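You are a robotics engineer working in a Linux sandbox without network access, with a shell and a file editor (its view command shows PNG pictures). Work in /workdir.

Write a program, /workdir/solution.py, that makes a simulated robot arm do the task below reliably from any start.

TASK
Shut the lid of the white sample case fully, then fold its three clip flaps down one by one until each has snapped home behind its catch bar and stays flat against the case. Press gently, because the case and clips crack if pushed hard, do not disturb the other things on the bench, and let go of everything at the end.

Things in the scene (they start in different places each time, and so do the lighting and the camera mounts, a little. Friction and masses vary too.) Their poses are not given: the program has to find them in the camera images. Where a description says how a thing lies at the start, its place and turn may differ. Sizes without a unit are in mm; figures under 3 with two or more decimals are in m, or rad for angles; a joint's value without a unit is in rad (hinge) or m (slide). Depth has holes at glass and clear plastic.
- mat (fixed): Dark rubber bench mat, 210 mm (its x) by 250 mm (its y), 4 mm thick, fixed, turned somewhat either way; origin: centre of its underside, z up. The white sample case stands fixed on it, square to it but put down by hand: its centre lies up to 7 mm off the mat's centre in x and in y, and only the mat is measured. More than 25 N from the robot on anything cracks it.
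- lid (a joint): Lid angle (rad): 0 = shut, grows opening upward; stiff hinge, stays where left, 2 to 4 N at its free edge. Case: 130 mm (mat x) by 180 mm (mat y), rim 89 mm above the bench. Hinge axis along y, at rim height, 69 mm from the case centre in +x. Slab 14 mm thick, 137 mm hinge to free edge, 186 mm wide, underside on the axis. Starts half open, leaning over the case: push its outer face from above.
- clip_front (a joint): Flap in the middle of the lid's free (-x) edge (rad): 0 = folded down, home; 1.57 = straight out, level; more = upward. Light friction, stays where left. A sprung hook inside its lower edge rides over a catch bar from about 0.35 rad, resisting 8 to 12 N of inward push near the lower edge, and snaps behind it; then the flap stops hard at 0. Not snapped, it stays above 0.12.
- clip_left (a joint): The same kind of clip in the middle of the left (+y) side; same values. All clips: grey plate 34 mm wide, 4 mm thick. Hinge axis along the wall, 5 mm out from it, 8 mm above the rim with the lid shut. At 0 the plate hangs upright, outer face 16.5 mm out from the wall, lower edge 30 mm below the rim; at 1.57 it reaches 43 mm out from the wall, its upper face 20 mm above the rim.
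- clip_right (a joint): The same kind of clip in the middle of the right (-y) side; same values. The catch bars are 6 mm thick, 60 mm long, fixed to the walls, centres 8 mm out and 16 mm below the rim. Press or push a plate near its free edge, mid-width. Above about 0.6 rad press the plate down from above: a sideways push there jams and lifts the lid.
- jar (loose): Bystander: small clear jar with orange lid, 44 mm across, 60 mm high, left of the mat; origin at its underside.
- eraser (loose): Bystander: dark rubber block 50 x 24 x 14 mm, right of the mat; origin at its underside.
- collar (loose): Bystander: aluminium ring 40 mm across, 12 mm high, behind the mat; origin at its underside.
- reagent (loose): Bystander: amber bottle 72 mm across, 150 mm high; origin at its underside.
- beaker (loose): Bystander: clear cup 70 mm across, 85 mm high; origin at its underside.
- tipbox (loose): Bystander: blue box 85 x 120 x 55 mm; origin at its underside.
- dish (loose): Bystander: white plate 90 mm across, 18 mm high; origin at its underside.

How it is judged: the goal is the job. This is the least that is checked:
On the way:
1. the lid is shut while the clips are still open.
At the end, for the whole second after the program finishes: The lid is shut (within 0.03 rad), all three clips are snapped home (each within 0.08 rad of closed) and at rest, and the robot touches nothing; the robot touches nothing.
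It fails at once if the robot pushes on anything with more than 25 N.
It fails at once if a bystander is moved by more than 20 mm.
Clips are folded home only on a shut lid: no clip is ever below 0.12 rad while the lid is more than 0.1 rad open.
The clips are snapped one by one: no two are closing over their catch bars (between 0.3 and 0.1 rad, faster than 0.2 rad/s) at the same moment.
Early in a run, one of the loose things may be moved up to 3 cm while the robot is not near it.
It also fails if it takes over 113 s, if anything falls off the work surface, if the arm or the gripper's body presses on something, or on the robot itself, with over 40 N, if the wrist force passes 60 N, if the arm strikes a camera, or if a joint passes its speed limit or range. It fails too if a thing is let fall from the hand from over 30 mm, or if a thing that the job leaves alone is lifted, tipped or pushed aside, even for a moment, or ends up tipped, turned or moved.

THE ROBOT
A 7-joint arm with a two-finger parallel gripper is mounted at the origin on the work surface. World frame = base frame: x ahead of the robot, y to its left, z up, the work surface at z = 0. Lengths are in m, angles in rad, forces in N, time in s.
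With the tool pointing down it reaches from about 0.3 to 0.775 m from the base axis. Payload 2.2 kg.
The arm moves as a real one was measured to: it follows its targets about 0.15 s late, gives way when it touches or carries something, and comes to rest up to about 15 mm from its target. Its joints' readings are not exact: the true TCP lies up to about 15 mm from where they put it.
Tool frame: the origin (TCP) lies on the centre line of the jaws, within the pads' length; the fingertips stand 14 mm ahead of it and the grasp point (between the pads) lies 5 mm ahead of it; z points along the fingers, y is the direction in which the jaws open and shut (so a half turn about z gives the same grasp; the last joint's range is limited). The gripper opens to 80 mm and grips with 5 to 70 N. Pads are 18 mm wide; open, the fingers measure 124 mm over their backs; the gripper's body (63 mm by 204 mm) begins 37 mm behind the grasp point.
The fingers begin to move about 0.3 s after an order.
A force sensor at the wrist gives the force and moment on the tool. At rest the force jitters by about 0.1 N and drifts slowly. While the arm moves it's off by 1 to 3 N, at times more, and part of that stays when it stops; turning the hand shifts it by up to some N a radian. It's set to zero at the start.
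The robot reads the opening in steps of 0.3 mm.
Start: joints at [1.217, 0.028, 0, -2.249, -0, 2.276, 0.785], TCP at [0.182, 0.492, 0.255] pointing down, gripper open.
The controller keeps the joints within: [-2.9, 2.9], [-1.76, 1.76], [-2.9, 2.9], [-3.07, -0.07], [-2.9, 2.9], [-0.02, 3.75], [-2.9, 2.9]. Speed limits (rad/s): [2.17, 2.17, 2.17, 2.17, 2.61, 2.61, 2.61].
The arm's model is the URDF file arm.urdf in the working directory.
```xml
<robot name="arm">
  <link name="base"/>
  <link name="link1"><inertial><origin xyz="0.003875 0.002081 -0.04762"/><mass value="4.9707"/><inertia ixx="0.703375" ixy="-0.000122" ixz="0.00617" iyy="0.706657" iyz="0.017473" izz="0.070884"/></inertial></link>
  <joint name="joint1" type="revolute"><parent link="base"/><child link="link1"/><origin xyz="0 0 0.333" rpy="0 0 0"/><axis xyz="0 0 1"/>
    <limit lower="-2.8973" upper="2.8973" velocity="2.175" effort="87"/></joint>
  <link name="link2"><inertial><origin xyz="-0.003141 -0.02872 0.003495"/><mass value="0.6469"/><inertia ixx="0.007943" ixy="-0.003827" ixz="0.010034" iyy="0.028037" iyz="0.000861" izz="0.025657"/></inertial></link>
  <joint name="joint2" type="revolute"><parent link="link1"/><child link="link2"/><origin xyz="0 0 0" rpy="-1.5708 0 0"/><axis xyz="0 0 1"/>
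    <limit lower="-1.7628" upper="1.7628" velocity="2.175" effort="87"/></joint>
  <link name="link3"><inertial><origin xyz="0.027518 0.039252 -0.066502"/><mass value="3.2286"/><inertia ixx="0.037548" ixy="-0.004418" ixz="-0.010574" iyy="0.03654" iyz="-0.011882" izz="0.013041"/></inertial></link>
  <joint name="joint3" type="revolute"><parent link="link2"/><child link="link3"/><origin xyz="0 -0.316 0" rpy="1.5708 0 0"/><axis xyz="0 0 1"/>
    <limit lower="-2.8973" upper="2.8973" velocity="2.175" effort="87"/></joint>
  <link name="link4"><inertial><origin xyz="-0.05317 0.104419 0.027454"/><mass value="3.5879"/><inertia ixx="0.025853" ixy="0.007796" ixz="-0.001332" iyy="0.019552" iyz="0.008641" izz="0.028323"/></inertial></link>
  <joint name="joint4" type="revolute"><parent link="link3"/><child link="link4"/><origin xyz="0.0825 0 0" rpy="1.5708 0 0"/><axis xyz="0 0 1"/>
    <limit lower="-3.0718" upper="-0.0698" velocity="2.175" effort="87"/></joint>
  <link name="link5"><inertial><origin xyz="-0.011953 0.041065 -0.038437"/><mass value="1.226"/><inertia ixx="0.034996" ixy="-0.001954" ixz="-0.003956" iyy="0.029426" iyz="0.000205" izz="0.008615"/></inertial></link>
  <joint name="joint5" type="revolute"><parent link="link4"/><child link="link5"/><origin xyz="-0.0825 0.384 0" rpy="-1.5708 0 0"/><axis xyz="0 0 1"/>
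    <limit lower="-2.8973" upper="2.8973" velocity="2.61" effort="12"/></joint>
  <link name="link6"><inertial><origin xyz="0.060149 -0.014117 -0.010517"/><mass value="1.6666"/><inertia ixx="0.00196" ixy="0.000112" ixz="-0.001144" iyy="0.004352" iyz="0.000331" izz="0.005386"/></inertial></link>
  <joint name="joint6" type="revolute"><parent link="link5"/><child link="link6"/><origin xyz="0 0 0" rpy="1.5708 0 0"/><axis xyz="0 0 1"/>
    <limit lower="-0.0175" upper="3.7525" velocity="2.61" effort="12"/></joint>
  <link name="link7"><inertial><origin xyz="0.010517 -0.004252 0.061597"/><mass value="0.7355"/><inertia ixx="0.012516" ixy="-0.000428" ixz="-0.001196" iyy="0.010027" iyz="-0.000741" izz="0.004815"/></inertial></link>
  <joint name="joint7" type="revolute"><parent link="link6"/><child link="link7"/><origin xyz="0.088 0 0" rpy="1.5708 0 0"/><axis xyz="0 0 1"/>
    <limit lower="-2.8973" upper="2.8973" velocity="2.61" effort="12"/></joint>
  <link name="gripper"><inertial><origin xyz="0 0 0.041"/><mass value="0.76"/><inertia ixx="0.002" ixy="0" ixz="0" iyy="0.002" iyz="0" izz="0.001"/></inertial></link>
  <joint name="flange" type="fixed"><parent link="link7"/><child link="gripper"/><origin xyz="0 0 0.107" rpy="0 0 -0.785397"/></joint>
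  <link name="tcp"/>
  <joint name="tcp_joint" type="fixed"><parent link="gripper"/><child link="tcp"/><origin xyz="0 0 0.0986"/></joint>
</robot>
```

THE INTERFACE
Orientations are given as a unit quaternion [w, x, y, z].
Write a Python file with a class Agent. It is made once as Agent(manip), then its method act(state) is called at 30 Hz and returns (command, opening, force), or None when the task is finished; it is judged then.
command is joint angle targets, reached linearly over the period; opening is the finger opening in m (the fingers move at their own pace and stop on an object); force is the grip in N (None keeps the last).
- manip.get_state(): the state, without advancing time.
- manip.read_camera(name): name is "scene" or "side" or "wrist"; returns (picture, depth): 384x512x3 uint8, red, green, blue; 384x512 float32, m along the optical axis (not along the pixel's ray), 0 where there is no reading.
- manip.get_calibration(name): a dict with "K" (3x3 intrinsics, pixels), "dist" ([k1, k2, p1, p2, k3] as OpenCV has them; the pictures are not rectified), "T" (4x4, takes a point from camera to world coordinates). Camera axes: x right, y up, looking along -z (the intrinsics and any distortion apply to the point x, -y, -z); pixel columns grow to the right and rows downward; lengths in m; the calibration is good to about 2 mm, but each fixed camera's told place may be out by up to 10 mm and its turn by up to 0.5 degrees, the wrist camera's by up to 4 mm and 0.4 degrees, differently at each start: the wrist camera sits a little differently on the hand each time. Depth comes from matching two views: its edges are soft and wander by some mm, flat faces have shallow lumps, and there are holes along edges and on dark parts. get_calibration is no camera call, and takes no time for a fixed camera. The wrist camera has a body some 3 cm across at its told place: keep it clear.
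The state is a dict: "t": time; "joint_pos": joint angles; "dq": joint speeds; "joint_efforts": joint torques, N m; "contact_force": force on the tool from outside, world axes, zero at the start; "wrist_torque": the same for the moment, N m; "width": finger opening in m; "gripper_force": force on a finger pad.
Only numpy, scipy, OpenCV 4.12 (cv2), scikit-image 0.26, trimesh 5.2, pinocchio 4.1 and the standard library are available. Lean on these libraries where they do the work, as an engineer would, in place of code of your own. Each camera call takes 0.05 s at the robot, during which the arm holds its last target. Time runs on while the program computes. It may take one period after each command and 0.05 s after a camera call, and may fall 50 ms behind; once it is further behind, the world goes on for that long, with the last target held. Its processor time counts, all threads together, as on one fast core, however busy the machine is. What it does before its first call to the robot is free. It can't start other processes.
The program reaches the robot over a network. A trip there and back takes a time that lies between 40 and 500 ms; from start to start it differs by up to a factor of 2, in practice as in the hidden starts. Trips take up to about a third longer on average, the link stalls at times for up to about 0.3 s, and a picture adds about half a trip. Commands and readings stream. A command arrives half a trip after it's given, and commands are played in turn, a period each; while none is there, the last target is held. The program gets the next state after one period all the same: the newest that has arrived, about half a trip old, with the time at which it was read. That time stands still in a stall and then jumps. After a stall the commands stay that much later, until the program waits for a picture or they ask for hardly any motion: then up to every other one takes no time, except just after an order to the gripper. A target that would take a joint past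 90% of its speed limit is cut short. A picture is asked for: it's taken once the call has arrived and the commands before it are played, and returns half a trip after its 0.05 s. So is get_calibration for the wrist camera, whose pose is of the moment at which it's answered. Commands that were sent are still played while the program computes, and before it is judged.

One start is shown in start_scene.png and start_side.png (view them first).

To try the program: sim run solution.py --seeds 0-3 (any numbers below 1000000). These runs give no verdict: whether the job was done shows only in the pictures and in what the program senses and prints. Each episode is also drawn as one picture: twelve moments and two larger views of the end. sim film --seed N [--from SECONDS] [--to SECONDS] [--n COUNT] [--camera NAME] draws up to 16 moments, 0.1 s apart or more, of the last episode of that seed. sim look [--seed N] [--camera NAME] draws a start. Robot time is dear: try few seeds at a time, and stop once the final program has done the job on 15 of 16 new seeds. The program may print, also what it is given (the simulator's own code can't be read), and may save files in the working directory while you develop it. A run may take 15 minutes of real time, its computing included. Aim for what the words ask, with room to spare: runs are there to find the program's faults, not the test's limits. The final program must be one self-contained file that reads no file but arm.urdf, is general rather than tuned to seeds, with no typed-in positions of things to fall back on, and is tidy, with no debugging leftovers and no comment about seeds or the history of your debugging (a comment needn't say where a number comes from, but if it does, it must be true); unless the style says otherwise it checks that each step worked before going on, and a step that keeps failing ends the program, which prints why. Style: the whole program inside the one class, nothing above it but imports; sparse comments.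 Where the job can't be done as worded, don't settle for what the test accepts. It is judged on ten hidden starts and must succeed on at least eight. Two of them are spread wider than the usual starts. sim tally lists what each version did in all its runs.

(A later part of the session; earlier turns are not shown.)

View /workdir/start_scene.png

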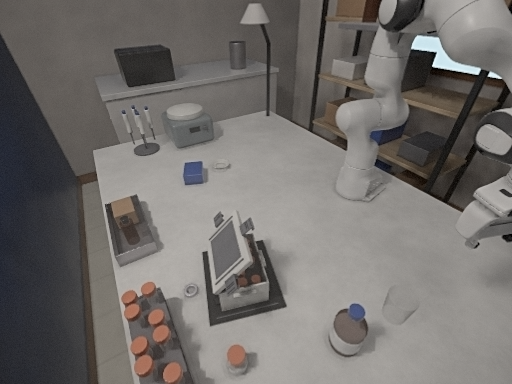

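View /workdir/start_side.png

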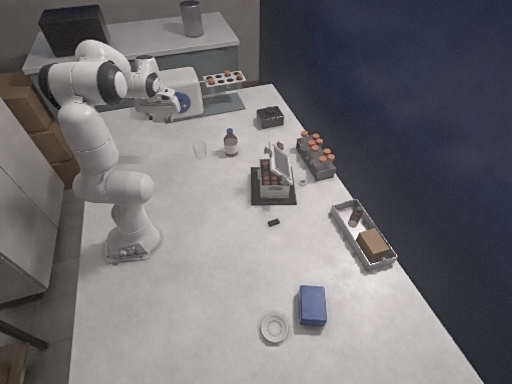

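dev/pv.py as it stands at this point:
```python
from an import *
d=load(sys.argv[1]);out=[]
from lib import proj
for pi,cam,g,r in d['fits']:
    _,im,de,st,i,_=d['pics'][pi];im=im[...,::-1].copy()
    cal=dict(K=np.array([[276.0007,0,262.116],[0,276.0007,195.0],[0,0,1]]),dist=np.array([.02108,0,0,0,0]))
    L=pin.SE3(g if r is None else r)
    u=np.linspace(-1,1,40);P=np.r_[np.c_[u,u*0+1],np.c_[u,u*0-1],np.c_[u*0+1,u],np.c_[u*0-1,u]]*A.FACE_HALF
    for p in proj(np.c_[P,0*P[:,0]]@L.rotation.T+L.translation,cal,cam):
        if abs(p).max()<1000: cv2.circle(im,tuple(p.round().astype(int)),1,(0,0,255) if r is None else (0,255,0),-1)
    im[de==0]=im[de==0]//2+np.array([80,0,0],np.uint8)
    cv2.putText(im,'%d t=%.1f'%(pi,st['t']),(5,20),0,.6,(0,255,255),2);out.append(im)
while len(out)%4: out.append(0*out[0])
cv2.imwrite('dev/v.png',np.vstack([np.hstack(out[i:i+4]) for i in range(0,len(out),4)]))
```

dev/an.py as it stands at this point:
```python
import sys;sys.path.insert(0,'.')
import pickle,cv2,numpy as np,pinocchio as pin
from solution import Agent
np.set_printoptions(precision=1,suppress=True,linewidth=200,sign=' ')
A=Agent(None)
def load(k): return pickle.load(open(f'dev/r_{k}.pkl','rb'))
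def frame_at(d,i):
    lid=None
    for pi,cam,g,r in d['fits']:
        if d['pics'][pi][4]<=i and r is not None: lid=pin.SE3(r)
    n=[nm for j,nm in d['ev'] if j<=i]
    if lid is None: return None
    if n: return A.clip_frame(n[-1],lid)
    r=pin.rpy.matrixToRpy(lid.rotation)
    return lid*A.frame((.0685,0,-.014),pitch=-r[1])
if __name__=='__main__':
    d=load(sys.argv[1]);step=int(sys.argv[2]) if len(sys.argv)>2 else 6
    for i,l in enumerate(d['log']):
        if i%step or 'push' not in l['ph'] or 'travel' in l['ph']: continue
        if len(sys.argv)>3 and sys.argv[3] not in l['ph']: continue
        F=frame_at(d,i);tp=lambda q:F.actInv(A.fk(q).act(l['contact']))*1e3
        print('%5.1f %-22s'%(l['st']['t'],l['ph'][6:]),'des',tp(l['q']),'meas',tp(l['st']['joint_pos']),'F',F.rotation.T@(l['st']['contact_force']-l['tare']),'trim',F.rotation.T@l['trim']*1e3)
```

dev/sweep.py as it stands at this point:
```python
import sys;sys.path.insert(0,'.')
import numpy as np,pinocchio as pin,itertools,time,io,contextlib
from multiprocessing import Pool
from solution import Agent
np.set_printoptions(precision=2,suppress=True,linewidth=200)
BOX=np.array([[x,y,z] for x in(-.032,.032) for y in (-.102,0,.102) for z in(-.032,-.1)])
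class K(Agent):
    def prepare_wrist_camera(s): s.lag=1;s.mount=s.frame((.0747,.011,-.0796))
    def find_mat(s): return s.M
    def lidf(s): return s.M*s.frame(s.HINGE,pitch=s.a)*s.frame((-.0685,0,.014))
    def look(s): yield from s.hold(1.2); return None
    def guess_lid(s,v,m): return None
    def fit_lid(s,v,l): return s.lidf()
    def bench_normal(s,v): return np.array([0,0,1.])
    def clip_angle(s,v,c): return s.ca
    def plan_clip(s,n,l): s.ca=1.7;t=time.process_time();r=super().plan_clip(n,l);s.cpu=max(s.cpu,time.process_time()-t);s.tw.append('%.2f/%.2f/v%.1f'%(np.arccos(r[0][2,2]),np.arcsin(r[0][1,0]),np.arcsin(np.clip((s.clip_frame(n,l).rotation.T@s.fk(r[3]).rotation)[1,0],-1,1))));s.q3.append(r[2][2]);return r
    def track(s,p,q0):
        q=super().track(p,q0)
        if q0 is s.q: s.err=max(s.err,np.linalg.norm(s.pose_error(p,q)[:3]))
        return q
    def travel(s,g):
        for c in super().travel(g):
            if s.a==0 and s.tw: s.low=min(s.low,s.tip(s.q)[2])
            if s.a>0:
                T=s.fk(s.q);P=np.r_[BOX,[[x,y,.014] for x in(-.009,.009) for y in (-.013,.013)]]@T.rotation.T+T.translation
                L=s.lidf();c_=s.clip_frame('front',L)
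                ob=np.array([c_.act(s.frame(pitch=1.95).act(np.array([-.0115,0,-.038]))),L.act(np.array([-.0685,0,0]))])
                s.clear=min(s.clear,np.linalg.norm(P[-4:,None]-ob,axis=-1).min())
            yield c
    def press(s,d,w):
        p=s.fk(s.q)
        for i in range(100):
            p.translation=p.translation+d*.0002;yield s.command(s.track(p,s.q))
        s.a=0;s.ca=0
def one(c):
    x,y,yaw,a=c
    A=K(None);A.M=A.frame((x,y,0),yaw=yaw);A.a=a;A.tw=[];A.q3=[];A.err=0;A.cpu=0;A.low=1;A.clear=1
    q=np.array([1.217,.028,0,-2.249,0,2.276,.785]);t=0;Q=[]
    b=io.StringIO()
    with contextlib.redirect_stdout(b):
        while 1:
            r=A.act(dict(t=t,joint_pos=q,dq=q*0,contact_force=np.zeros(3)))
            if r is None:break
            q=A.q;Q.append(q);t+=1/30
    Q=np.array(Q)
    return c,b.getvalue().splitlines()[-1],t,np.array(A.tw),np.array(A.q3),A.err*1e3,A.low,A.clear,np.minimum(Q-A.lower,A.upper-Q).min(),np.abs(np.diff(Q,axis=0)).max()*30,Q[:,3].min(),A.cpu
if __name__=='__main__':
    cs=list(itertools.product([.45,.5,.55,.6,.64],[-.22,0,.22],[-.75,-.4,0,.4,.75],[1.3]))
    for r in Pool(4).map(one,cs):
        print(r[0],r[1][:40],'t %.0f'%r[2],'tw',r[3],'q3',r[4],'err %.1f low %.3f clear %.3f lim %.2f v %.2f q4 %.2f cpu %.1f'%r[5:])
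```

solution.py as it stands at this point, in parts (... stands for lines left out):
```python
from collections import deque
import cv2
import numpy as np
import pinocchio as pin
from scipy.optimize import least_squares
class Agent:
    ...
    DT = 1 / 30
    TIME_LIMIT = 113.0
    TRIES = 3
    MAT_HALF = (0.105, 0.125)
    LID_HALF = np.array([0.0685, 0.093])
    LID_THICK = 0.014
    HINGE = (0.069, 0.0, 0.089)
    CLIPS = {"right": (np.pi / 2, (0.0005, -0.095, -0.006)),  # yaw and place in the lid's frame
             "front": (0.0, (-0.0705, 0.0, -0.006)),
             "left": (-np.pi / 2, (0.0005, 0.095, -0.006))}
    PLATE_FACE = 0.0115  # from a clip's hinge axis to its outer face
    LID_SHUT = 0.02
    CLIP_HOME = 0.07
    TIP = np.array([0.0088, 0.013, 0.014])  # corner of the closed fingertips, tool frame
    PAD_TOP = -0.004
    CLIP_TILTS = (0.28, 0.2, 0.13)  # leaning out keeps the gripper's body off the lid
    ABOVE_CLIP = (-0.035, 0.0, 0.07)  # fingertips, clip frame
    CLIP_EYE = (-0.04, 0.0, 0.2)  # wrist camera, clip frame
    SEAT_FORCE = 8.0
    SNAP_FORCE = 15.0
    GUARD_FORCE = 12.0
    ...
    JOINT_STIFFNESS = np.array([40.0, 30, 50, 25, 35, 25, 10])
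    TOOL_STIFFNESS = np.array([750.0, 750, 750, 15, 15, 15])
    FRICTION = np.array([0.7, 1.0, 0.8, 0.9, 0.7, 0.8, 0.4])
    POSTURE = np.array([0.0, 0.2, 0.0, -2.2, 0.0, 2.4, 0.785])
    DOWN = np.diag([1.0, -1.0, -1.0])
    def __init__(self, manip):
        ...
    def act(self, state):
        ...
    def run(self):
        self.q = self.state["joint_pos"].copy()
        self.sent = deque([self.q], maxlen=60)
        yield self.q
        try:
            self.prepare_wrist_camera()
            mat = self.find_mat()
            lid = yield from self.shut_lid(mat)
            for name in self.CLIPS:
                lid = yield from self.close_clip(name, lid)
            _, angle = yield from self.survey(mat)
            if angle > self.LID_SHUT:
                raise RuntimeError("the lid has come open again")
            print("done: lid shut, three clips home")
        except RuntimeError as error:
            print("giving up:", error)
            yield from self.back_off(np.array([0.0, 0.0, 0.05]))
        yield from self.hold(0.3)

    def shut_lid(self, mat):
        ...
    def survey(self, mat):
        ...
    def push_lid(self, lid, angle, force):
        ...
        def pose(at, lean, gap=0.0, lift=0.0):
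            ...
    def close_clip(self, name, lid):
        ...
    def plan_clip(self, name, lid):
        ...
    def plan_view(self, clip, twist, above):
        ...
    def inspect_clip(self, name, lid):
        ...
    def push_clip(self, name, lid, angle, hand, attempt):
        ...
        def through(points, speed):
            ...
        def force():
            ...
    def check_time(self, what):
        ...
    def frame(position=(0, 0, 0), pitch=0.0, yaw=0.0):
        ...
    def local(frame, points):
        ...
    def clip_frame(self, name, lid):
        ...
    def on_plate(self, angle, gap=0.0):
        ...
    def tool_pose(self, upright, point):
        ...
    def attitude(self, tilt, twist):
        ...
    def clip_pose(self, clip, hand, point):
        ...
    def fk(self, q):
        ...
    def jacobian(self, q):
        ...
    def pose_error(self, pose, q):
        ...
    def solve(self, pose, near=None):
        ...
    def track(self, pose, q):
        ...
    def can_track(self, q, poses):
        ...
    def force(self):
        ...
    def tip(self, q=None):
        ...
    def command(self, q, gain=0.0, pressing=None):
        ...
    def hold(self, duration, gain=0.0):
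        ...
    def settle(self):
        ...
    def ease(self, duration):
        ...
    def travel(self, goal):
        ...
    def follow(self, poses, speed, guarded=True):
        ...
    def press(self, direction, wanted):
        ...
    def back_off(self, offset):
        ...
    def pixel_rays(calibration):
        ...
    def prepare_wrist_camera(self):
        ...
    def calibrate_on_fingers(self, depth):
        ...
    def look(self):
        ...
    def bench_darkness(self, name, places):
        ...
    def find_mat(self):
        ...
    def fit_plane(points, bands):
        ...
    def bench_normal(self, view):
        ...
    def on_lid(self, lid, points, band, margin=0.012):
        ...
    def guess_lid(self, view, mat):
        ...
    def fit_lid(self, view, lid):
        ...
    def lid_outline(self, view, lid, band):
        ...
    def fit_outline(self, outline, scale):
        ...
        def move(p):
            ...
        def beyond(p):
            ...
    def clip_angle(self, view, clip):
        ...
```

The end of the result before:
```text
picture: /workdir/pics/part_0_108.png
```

```bash
cd /workdir; sed -i 's/FACE_HALF/LID_HALF/' dev/pv.py; python dev/pv.py 82715
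sed -i 's/\[.45,.5,.55,.6,.64\],\[-.22,0,.22\],\[-.75,-.4,0,.4,.75\],\[1.3\]/[.63,.66,.69],[-.19,-.1,.1,.19],[-.7,-.45,0,.45,.7],[1.2]/' dev/sweep.py;  OMP_NUM_THREADS=1 python dev/sweep.py | sed 's/lid shut, three clips home//;s/0.28\/0.00\/v-*0.0/-/g' | cut -c1-140
```

View /workdir/dev/v.png

View /workdir/pics/part_0_108.png

```text
(0.63, -0.19, -0.7, 1.2) done:  t 80 tw ['-' '-' '0.28/0.30/v0.3'] q3 [ 0.05 -0.04 -0.06] err 0.0 low 0.167 clear 0.042 lim 0.13 v 1.18 q4 -
(0.63, -0.19, -0.45, 1.2) done:  t 80 tw ['-' '-' '0.28/0.15/v0.2'] q3 [ 0.05 -0.02 -0.04] err 0.0 low 0.167 clear 0.042 lim 0.13 v 1.17 q4 
(0.63, -0.19, 0, 1.2) done:  t 80 tw ['-' '-' '-'] q3 [ 0.04  0.03 -0.05] err 0.0 low 0.167 clear 0.042 lim 0.27 v 1.18 q4 -2.54 cpu 0.0
(0.63, -0.19, 0.45, 1.2) done:  t 80 tw ['0.28/0.15/v-0.9' '-' '-'] q3 [ 0.03  0.05 -0.04] err 0.1 low 0.167 clear 0.042 lim 0.51 v 1.19 q4 
(0.63, -0.19, 0.7, 1.2) done:  t 81 tw ['0.13/0.00/v-0.9' '-' '-'] q3 [ 0.01  0.05 -0.04] err 0.1 low 0.167 clear 0.041 lim 0.47 v 1.20 q4 -
(0.63, -0.1, -0.7, 1.2) done:  t 79 tw ['-' '-' '0.28/0.30/v0.3'] q3 [ 0.04 -0.03 -0.38] err 0.0 low 0.167 clear 0.042 lim 0.14 v 1.19 q4 -2
(0.63, -0.1, -0.45, 1.2) done:  t 79 tw ['-' '-' '0.28/0.15/v0.2'] q3 [ 0.05 -0.02 -0.3 ] err 0.0 low 0.167 clear 0.042 lim 0.14 v 1.18 q4 -
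(0.63, -0.1, 0, 1.2) done:  t 80 tw ['-' '-' '-'] q3 [ 0.04  0.01 -0.05] err 0.0 low 0.167 clear 0.042 lim 0.15 v 1.17 q4 -2.64 cpu 0.0
(0.63, -0.1, 0.45, 1.2) done:  t 80 tw ['-' '-' '-'] q3 [ 0.03  0.04 -0.04] err 0.0 low 0.167 clear 0.042 lim 0.46 v 1.20 q4 -2.48 cpu 0.0
(0.63, -0.1, 0.7, 1.2) done:  t 80 tw ['0.28/0.00/v-0.9' '-' '-'] q3 [ 0.03  0.04 -0.03] err 0.0 low 0.167 clear 0.042 lim 0.56 v 1.20 q4 -2
(0.63, 0.1, -0.7, 1.2) done:  t 79 tw ['-' '-' '0.20/0.45/v0.9'] q3 [ 0.03 -0.04 -0.67] err 0.0 low 0.167 clear 0.042 lim 0.15 v 1.19 q4 -2.
(0.63, 0.1, -0.45, 1.2) done:  t 79 tw ['-' '-' '0.28/0.30/v0.3'] q3 [ 0.04 -0.04 -0.52] err 0.0 low 0.167 clear 0.042 lim 0.15 v 1.20 q4 -2
(0.63, 0.1, 0, 1.2) done:  t 79 tw ['-' '-' '0.28/0.15/v0.2'] q3 [ 0.05 -0.01 -0.07] err 0.0 low 0.167 clear 0.042 lim 0.12 v 1.17 q4 -2.62 
(0.63, 0.1, 0.45, 1.2) done:  t 79 tw ['-' '-' '-'] q3 [ 0.04  0.02 -0.05] err 0.0 low 0.167 clear 0.042 lim 0.24 v 1.17 q4 -2.61 cpu 0.0
(0.63, 0.1, 0.7, 1.2) done:  t 79 tw ['-' '-' '-'] q3 [ 0.03  0.03 -0.04] err 0.0 low 0.167 clear 0.042 lim 0.41 v 1.19 q4 -2.51 cpu 0.0
(0.63, 0.19, -0.7, 1.2) giving up: the left clip is out of reach t 59 tw ['-' '-'] q3 [ 0.04 -0.05] err 0.0 low 0.167 clear 0.041 lim 0.52 v
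(0.63, 0.19, -0.45, 1.2) done:  t 78 tw ['-' '-' '0.20/0.45/v0.9'] q3 [ 0.04 -0.05 -0.36] err 0.0 low 0.167 clear 0.042 lim 0.15 v 1.20 q4 -
(0.63, 0.19, 0, 1.2) done:  t 78 tw ['-' '-' '0.28/0.15/v0.2'] q3 [ 0.05 -0.03 -0.26] err 0.0 low 0.167 clear 0.042 lim 0.13 v 1.18 q4 -2.51
(0.63, 0.19, 0.45, 1.2) done:  t 79 tw ['-' '-' '-'] q3 [ 0.04  0.02 -0.05] err 0.0 low 0.167 clear 0.042 lim 0.18 v 1.16 q4 -2.57 cpu 0.0
(0.63, 0.19, 0.7, 1.2) done:  t 79 tw ['-' '-' '-'] q3 [ 0.04  0.04 -0.05] err 0.0 low 0.167 clear 0.042 lim 0.35 v 1.18 q4 -2.50 cpu 0.0
(0.66, -0.19, -0.7, 1.2) done:  t 79 tw ['-' '-' '0.28/0.30/v0.9'] q3 [ 0.05 -0.04 -0.04] err 0.0 low 0.167 clear 0.041 lim 0.15 v 1.18 q4 -
(0.66, -0.19, -0.45, 1.2) done:  t 79 tw ['-' '-' '0.28/0.15/v0.2'] q3 [ 0.05 -0.02 -0.05] err 0.0 low 0.167 clear 0.042 lim 0.15 v 1.17 q4 
(0.66, -0.19, 0, 1.2) done:  t 80 tw ['-' '-' '-'] q3 [ 0.04  0.03 -0.05] err 0.0 low 0.167 clear 0.041 lim 0.30 v 1.17 q4 -2.45 cpu 0.0
(0.66, -0.19, 0.45, 1.2) done:  t 81 tw ['0.13/0.15/v-0.9' '-' '-'] q3 [ 0.02  0.05 -0.05] err 0.0 low 0.167 clear 0.042 lim 0.53 v 1.19 q4 
(0.66, -0.19, 0.7, 1.2) giving up: the right clip is out of reac t 22 tw [] q3 [] err 0.0 low 1.000 clear 0.041 lim 0.82 v 0.72 q4 -2.25 cpu
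(0.66, -0.1, -0.7, 1.2) done:  t 79 tw ['-' '-' '0.28/0.30/v0.9'] q3 [ 0.05 -0.04 -0.39] err 0.0 low 0.167 clear 0.042 lim 0.14 v 1.19 q4 -2
(0.66, -0.1, -0.45, 1.2) done:  t 79 tw ['-' '-' '0.28/0.15/v0.2'] q3 [ 0.05 -0.03 -0.25] err 0.0 low 0.167 clear 0.042 lim 0.13 v 1.18 q4 -
(0.66, -0.1, 0, 1.2) done:  t 80 tw ['-' '-' '-'] q3 [ 0.04  0.02 -0.05] err 0.0 low 0.167 clear 0.042 lim 0.18 v 1.16 q4 -2.54 cpu 0.0
(0.66, -0.1, 0.45, 1.2) done:  t 80 tw ['0.28/0.00/v-0.9' '-' '-'] q3 [ 0.04  0.04 -0.05] err 0.0 low 0.167 clear 0.042 lim 0.51 v 1.19 q4 -
(0.66, -0.1, 0.7, 1.2) done:  t 80 tw ['0.13/0.00/v-0.9' '-' '-'] q3 [ 0.01  0.05 -0.04] err 0.0 low 0.167 clear 0.041 lim 0.58 v 1.19 q4 -2
(0.66, 0.1, -0.7, 1.2) giving up: the left clip is out of reach t 59 tw ['-' '-'] q3 [ 0.04 -0.05] err 0.0 low 0.167 clear 0.041 lim 0.67 v 
(0.66, 0.1, -0.45, 1.2) done:  t 79 tw ['-' '-' '0.20/0.30/v0.9'] q3 [ 0.05 -0.04 -0.44] err 0.0 low 0.167 clear 0.042 lim 0.15 v 1.19 q4 -2
(0.66, 0.1, 0, 1.2) done:  t 79 tw ['-' '-' '0.28/0.15/v0.2'] q3 [ 0.05 -0.02 -0.05] err 0.0 low 0.167 clear 0.042 lim 0.15 v 1.17 q4 -2.52 
(0.66, 0.1, 0.45, 1.2) done:  t 79 tw ['-' '-' '-'] q3 [ 0.04  0.03 -0.05] err 0.0 low 0.167 clear 0.042 lim 0.28 v 1.18 q4 -2.51 cpu 0.0
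(0.66, 0.1, 0.7, 1.2) done:  t 79 tw ['0.28/0.00/v-0.9' '-' '-'] q3 [ 0.04  0.04 -0.05] err 0.0 low 0.167 clear 0.042 lim 0.47 v 1.19 q4 -2.
(0.66, 0.19, -0.7, 1.2) giving up: the left clip is out of reach t 59 tw ['-' '-'] q3 [ 0.05 -0.05] err 0.0 low 0.167 clear 0.041 lim 0.58 v
(0.66, 0.19, -0.45, 1.2) giving up: the left clip is out of reach t 59 tw ['-' '-'] q3 [ 0.05 -0.05] err 0.0 low 0.167 clear 0.042 lim 0.80 
(0.66, 0.19, 0, 1.2) done:  t 78 tw ['-' '-' '0.28/0.15/v0.2'] q3 [ 0.05 -0.03 -0.17] err 0.0 low 0.167 clear 0.041 lim 0.13 v 1.18 q4 -2.42
(0.66, 0.19, 0.45, 1.2) done:  t 79 tw ['-' '-' '-'] q3 [ 0.05  0.02 -0.05] err 0.0 low 0.167 clear 0.042 lim 0.22 v 1.16 q4 -2.47 cpu 0.0
(0.66, 0.19, 0.7, 1.2) done:  t 78 tw ['0.28/0.00/v-0.9' '-' '-'] q3 [ 0.04  0.04 -0.05] err 0.0 low 0.167 clear 0.041 lim 0.40 v 1.18 q4 -2
(0.69, -0.19, -0.7, 1.2) giving up: the lid is out of reach t 8 tw [] q3 [] err 0.1 low 1.000 clear 0.076 lim 0.52 v 0.51 q4 -2.25 cpu 0.0
(0.69, -0.19, -0.45, 1.2) giving up: the lid is out of reach t 8 tw [] q3 [] err 1.2 low 1.000 clear 0.076 lim 0.40 v 0.80 q4 -2.25 cpu 0.0
(0.69, -0.19, 0, 1.2) giving up: the lid is out of reach t 8 tw [] q3 [] err 0.5 low 1.000 clear 0.076 lim 0.40 v 0.62 q4 -2.25 cpu 0.0
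(0.69, -0.19, 0.45, 1.2) giving up: the lid is out of reach t 7 tw [] q3 [] err 0.0 low 1.000 clear 0.076 lim 0.68 v 0.50 q4 -2.25 cpu 0.0
(0.69, -0.19, 0.7, 1.2) giving up: the right clip is out of reac t 22 tw [] q3 [] err 0.0 low 1.000 clear 0.041 lim 0.79 v 0.58 q4 -2.25 cpu
(0.69, -0.1, -0.7, 1.2) giving up: the left clip is out of reach t 60 tw ['-' '-'] q3 [ 0.05 -0.05] err 0.0 low 0.167 clear 0.041 lim 0.82 v
(0.69, -0.1, -0.45, 1.2) done:  t 79 tw ['-' '-' '0.28/0.15/v0.9'] q3 [ 0.05 -0.04 -0.19] err 0.0 low 0.167 clear 0.042 lim 0.13 v 1.17 q4 -
(0.69, -0.1, 0, 1.2) giving up: the lid is out of reach t 7 tw [] q3 [] err 0.0 low 1.000 clear 0.076 lim 0.82 v 0.50 q4 -2.25 cpu 0.0
(0.69, -0.1, 0.45, 1.2) done:  t 80 tw ['0.13/0.00/v-0.9' '-' '-'] q3 [ 0.02  0.05 -0.05] err 0.1 low 0.167 clear 0.041 lim 0.51 v 1.19 q4 -
(0.69, -0.1, 0.7, 1.2) giving up: the right clip is out of reac t 22 tw [] q3 [] err 0.0 low 1.000 clear 0.041 lim 0.77 v 0.66 q4 -2.25 cpu 
(0.69, 0.1, -0.7, 1.2) giving up: the left clip is out of reach t 59 tw ['-' '-'] q3 [ 0.05 -0.05] err 0.0 low 0.167 clear 0.041 lim 0.73 v 
(0.69, 0.1, -0.45, 1.2) giving up: the left clip is out of reach t 59 tw ['-' '-'] q3 [ 0.05 -0.05] err 0.0 low 0.167 clear 0.041 lim 0.82 v
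(0.69, 0.1, 0, 1.2) giving up: the lid is out of reach t 7 tw [] q3 [] err 0.0 low 1.000 clear 0.076 lim 0.82 v 0.50 q4 -2.25 cpu 0.0
(0.69, 0.1, 0.45, 1.2) done:  t 79 tw ['-' '-' '-'] q3 [ 0.04  0.04 -0.05] err 0.0 low 0.167 clear 0.042 lim 0.33 v 1.18 q4 -2.41 cpu 0.0
(0.69, 0.1, 0.7, 1.2) done:  t 79 tw ['0.20/0.15/v-0.9' '-' '-'] q3 [ 0.03  0.05 -0.05] err 0.0 low 0.167 clear 0.041 lim 0.52 v 1.18 q4 -2.
(0.69, 0.19, -0.7, 1.2) giving up: the left clip is out of reach t 59 tw ['-' '-'] q3 [ 0.05 -0.06] err 0.0 low 0.167 clear 0.041 lim 0.64 v
(0.69, 0.19, -0.45, 1.2) giving up: the lid is out of reach t 6 tw [] q3 [] err 0.0 low 1.000 clear 0.075 lim 0.68 v 0.57 q4 -2.25 cpu 0.0
(0.69, 0.19, 0, 1.2) giving up: the lid is out of reach t 6 tw [] q3 [] err 0.5 low 1.000 clear 0.076 lim 0.40 v 0.62 q4 -2.25 cpu 0.0
(0.69, 0.19, 0.45, 1.2) giving up: the lid is out of reach t 6 tw [] q3 [] err 1.2 low 1.000 clear 0.076 lim 0.40 v 0.80 q4 -2.25 cpu 0.0
(0.69, 0.19, 0.7, 1.2) giving up: the lid is out of reach t 6 tw [] q3 [] err 0.1 low 1.000 clear 0.076 lim 0.52 v 0.62 q4 -2.25 cpu 0.0
```

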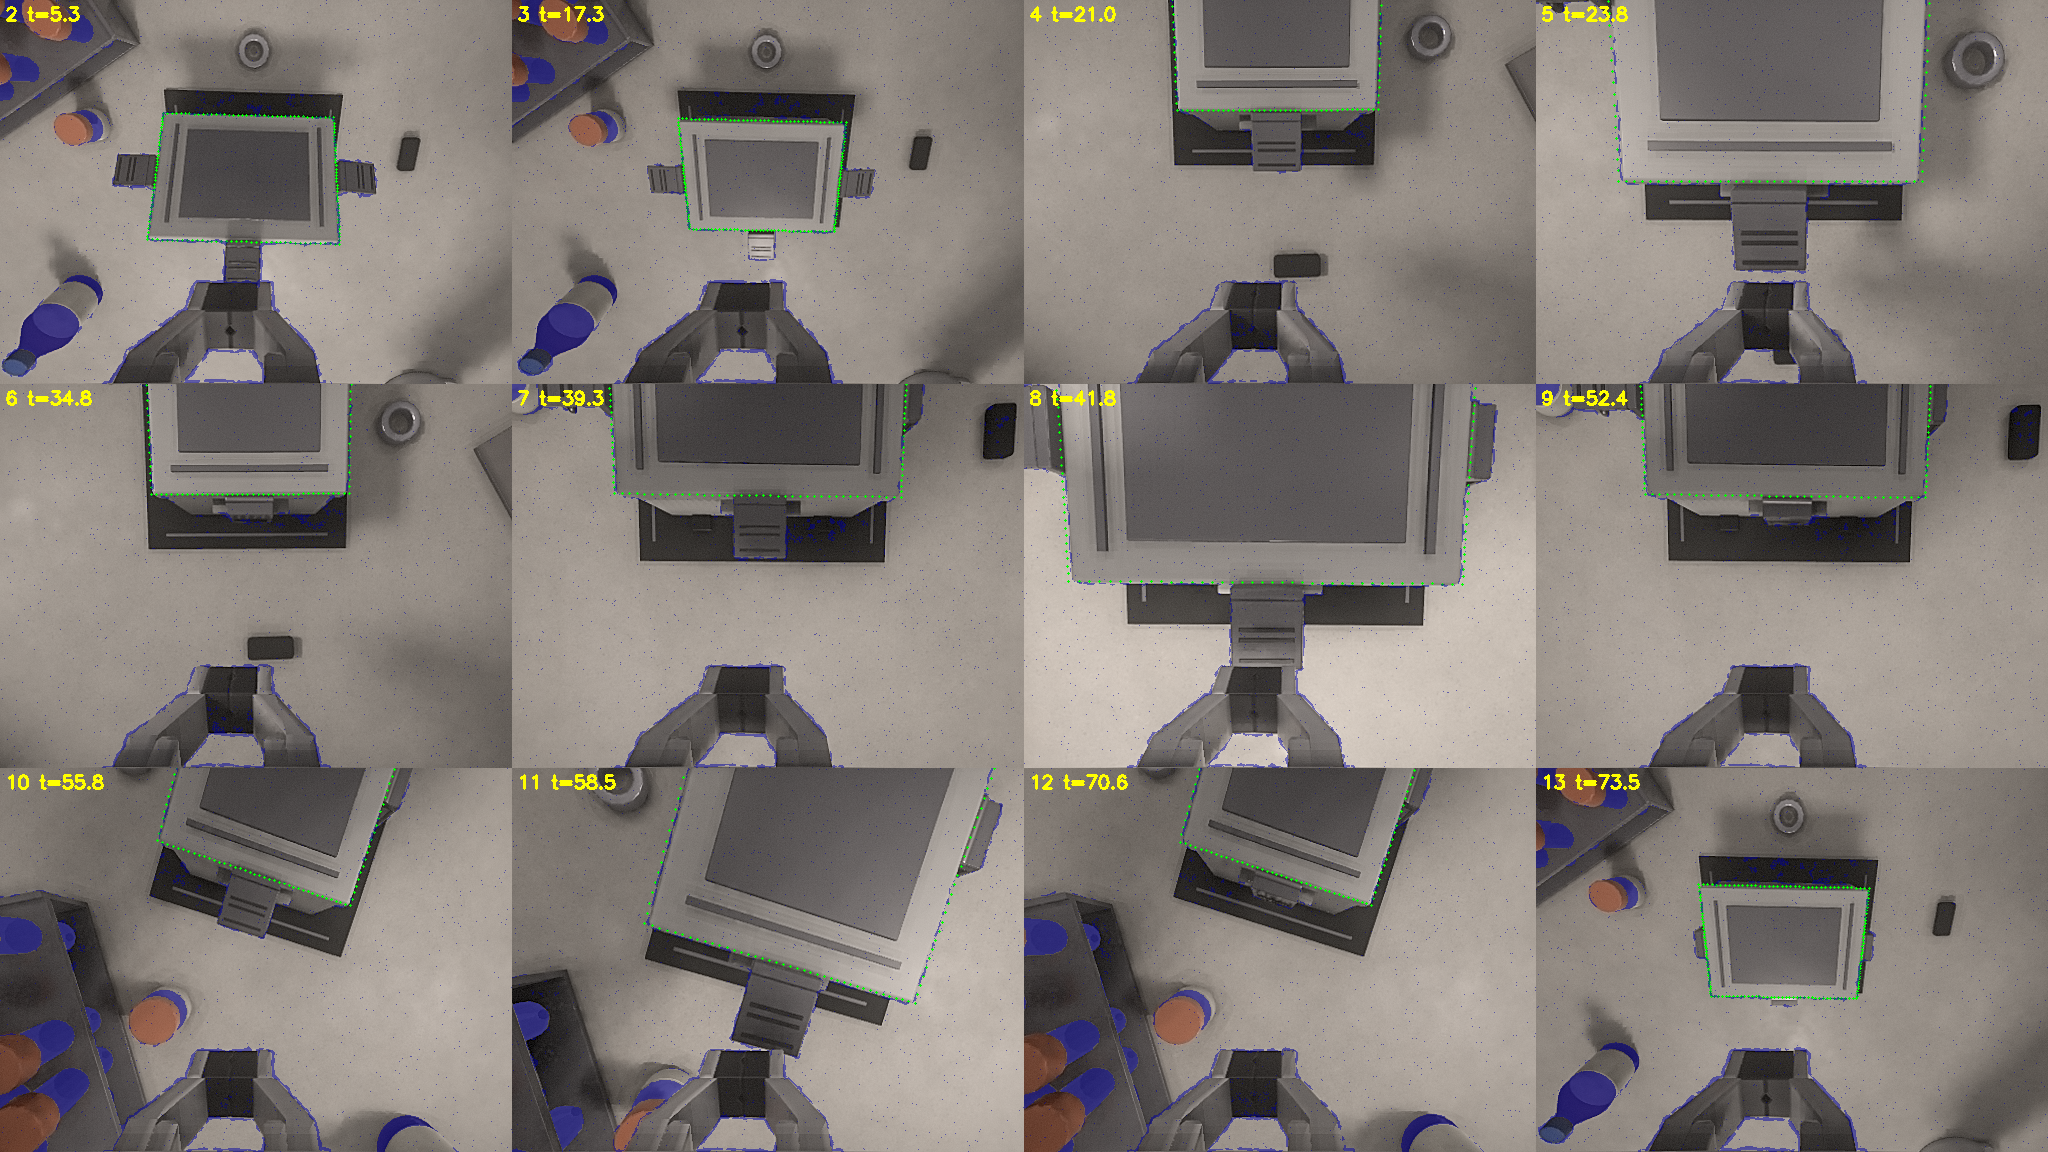

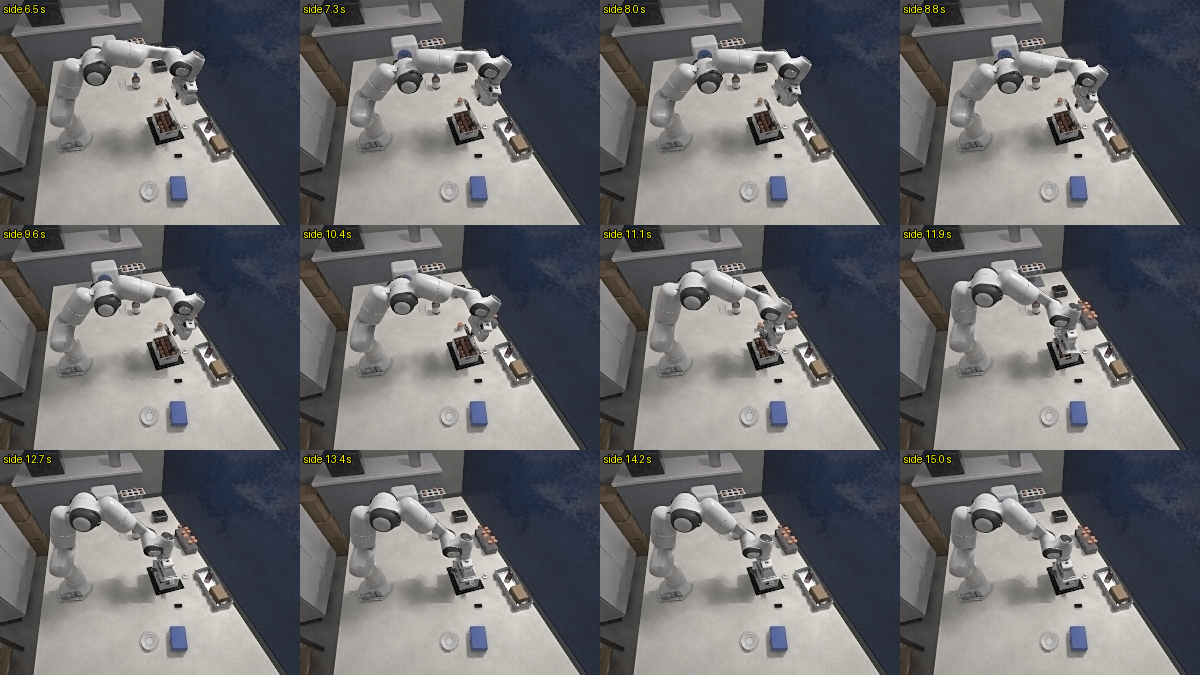

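```bash
cd /workdir; cat > dev/clear.py <<'E'
from an import *
from scipy.spatial import cKDTree
def clear(d):
    Ps=[];lid=None
    for pi,cam,g,r in d['fits'][1:]:
        if r is None: continue
        de=d['pics'][pi][2];P=((d['rays']*np.where((de>0)&~d['mask'],de,np.nan)[...,None])@cam[:3,:3].T+cam[:3,3])[::3,::3].reshape(-1,3)
        L=A.local(pin.SE3(r),P);L=L[(L[:,2]>-.075)&(L[:,2]<.08)&((abs(L[:,0])>.125)|(abs(L[:,1])>.15))&(np.hypot(L[:,0],L[:,1])<.4)&(P[:,0]>.2)]
        if len(L)>10:
            L=L[cKDTree(L).query(L,6)[0][:,-1]<.008];Ps.append(L)
    P=np.vstack(Ps);out={}
    for i,l in enumerate(d['log']):
        n=[nm for j,nm in d['ev'] if j<=i]
        if i%5 or not n: continue
        lid=[pin.SE3(r) for pi,cam,g,r in d['fits'] if d['pics'][pi][4]<=i and r is not None][-1]
        T=lid.inverse()*A.fk(l['st']['joint_pos']);Q=A.local(T,P)
        dist=min(np.linalg.norm(np.maximum(abs(Q-c)-h,0),axis=1).min() for c,h in [([0,0,-.067],[.032,.102,.035]),([0,0,-.01],[.011,.027,.024]),([.075,.011,-.085],[.02,.02,.02])])
        out[n[-1]]=min(out.get(n[-1],9),dist)
    return {k:round(v*1e3) for k,v in out.items()},round(float(P[:,2].max()+.103),3)
if __name__=='__main__':
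    for k in sys.argv[1:]: print(k,clear(load(k)))
E
python dev/clear.py 79870 82715 80643
```

```text
79870 ({'right': 139, 'front': 160, 'left': 38}, 0.146)
82715 ({'right': 162, 'front': 164, 'left': 23}, 0.149)
80643 ({'right': 129, 'front': 171, 'left': 60}, 0.062)
```

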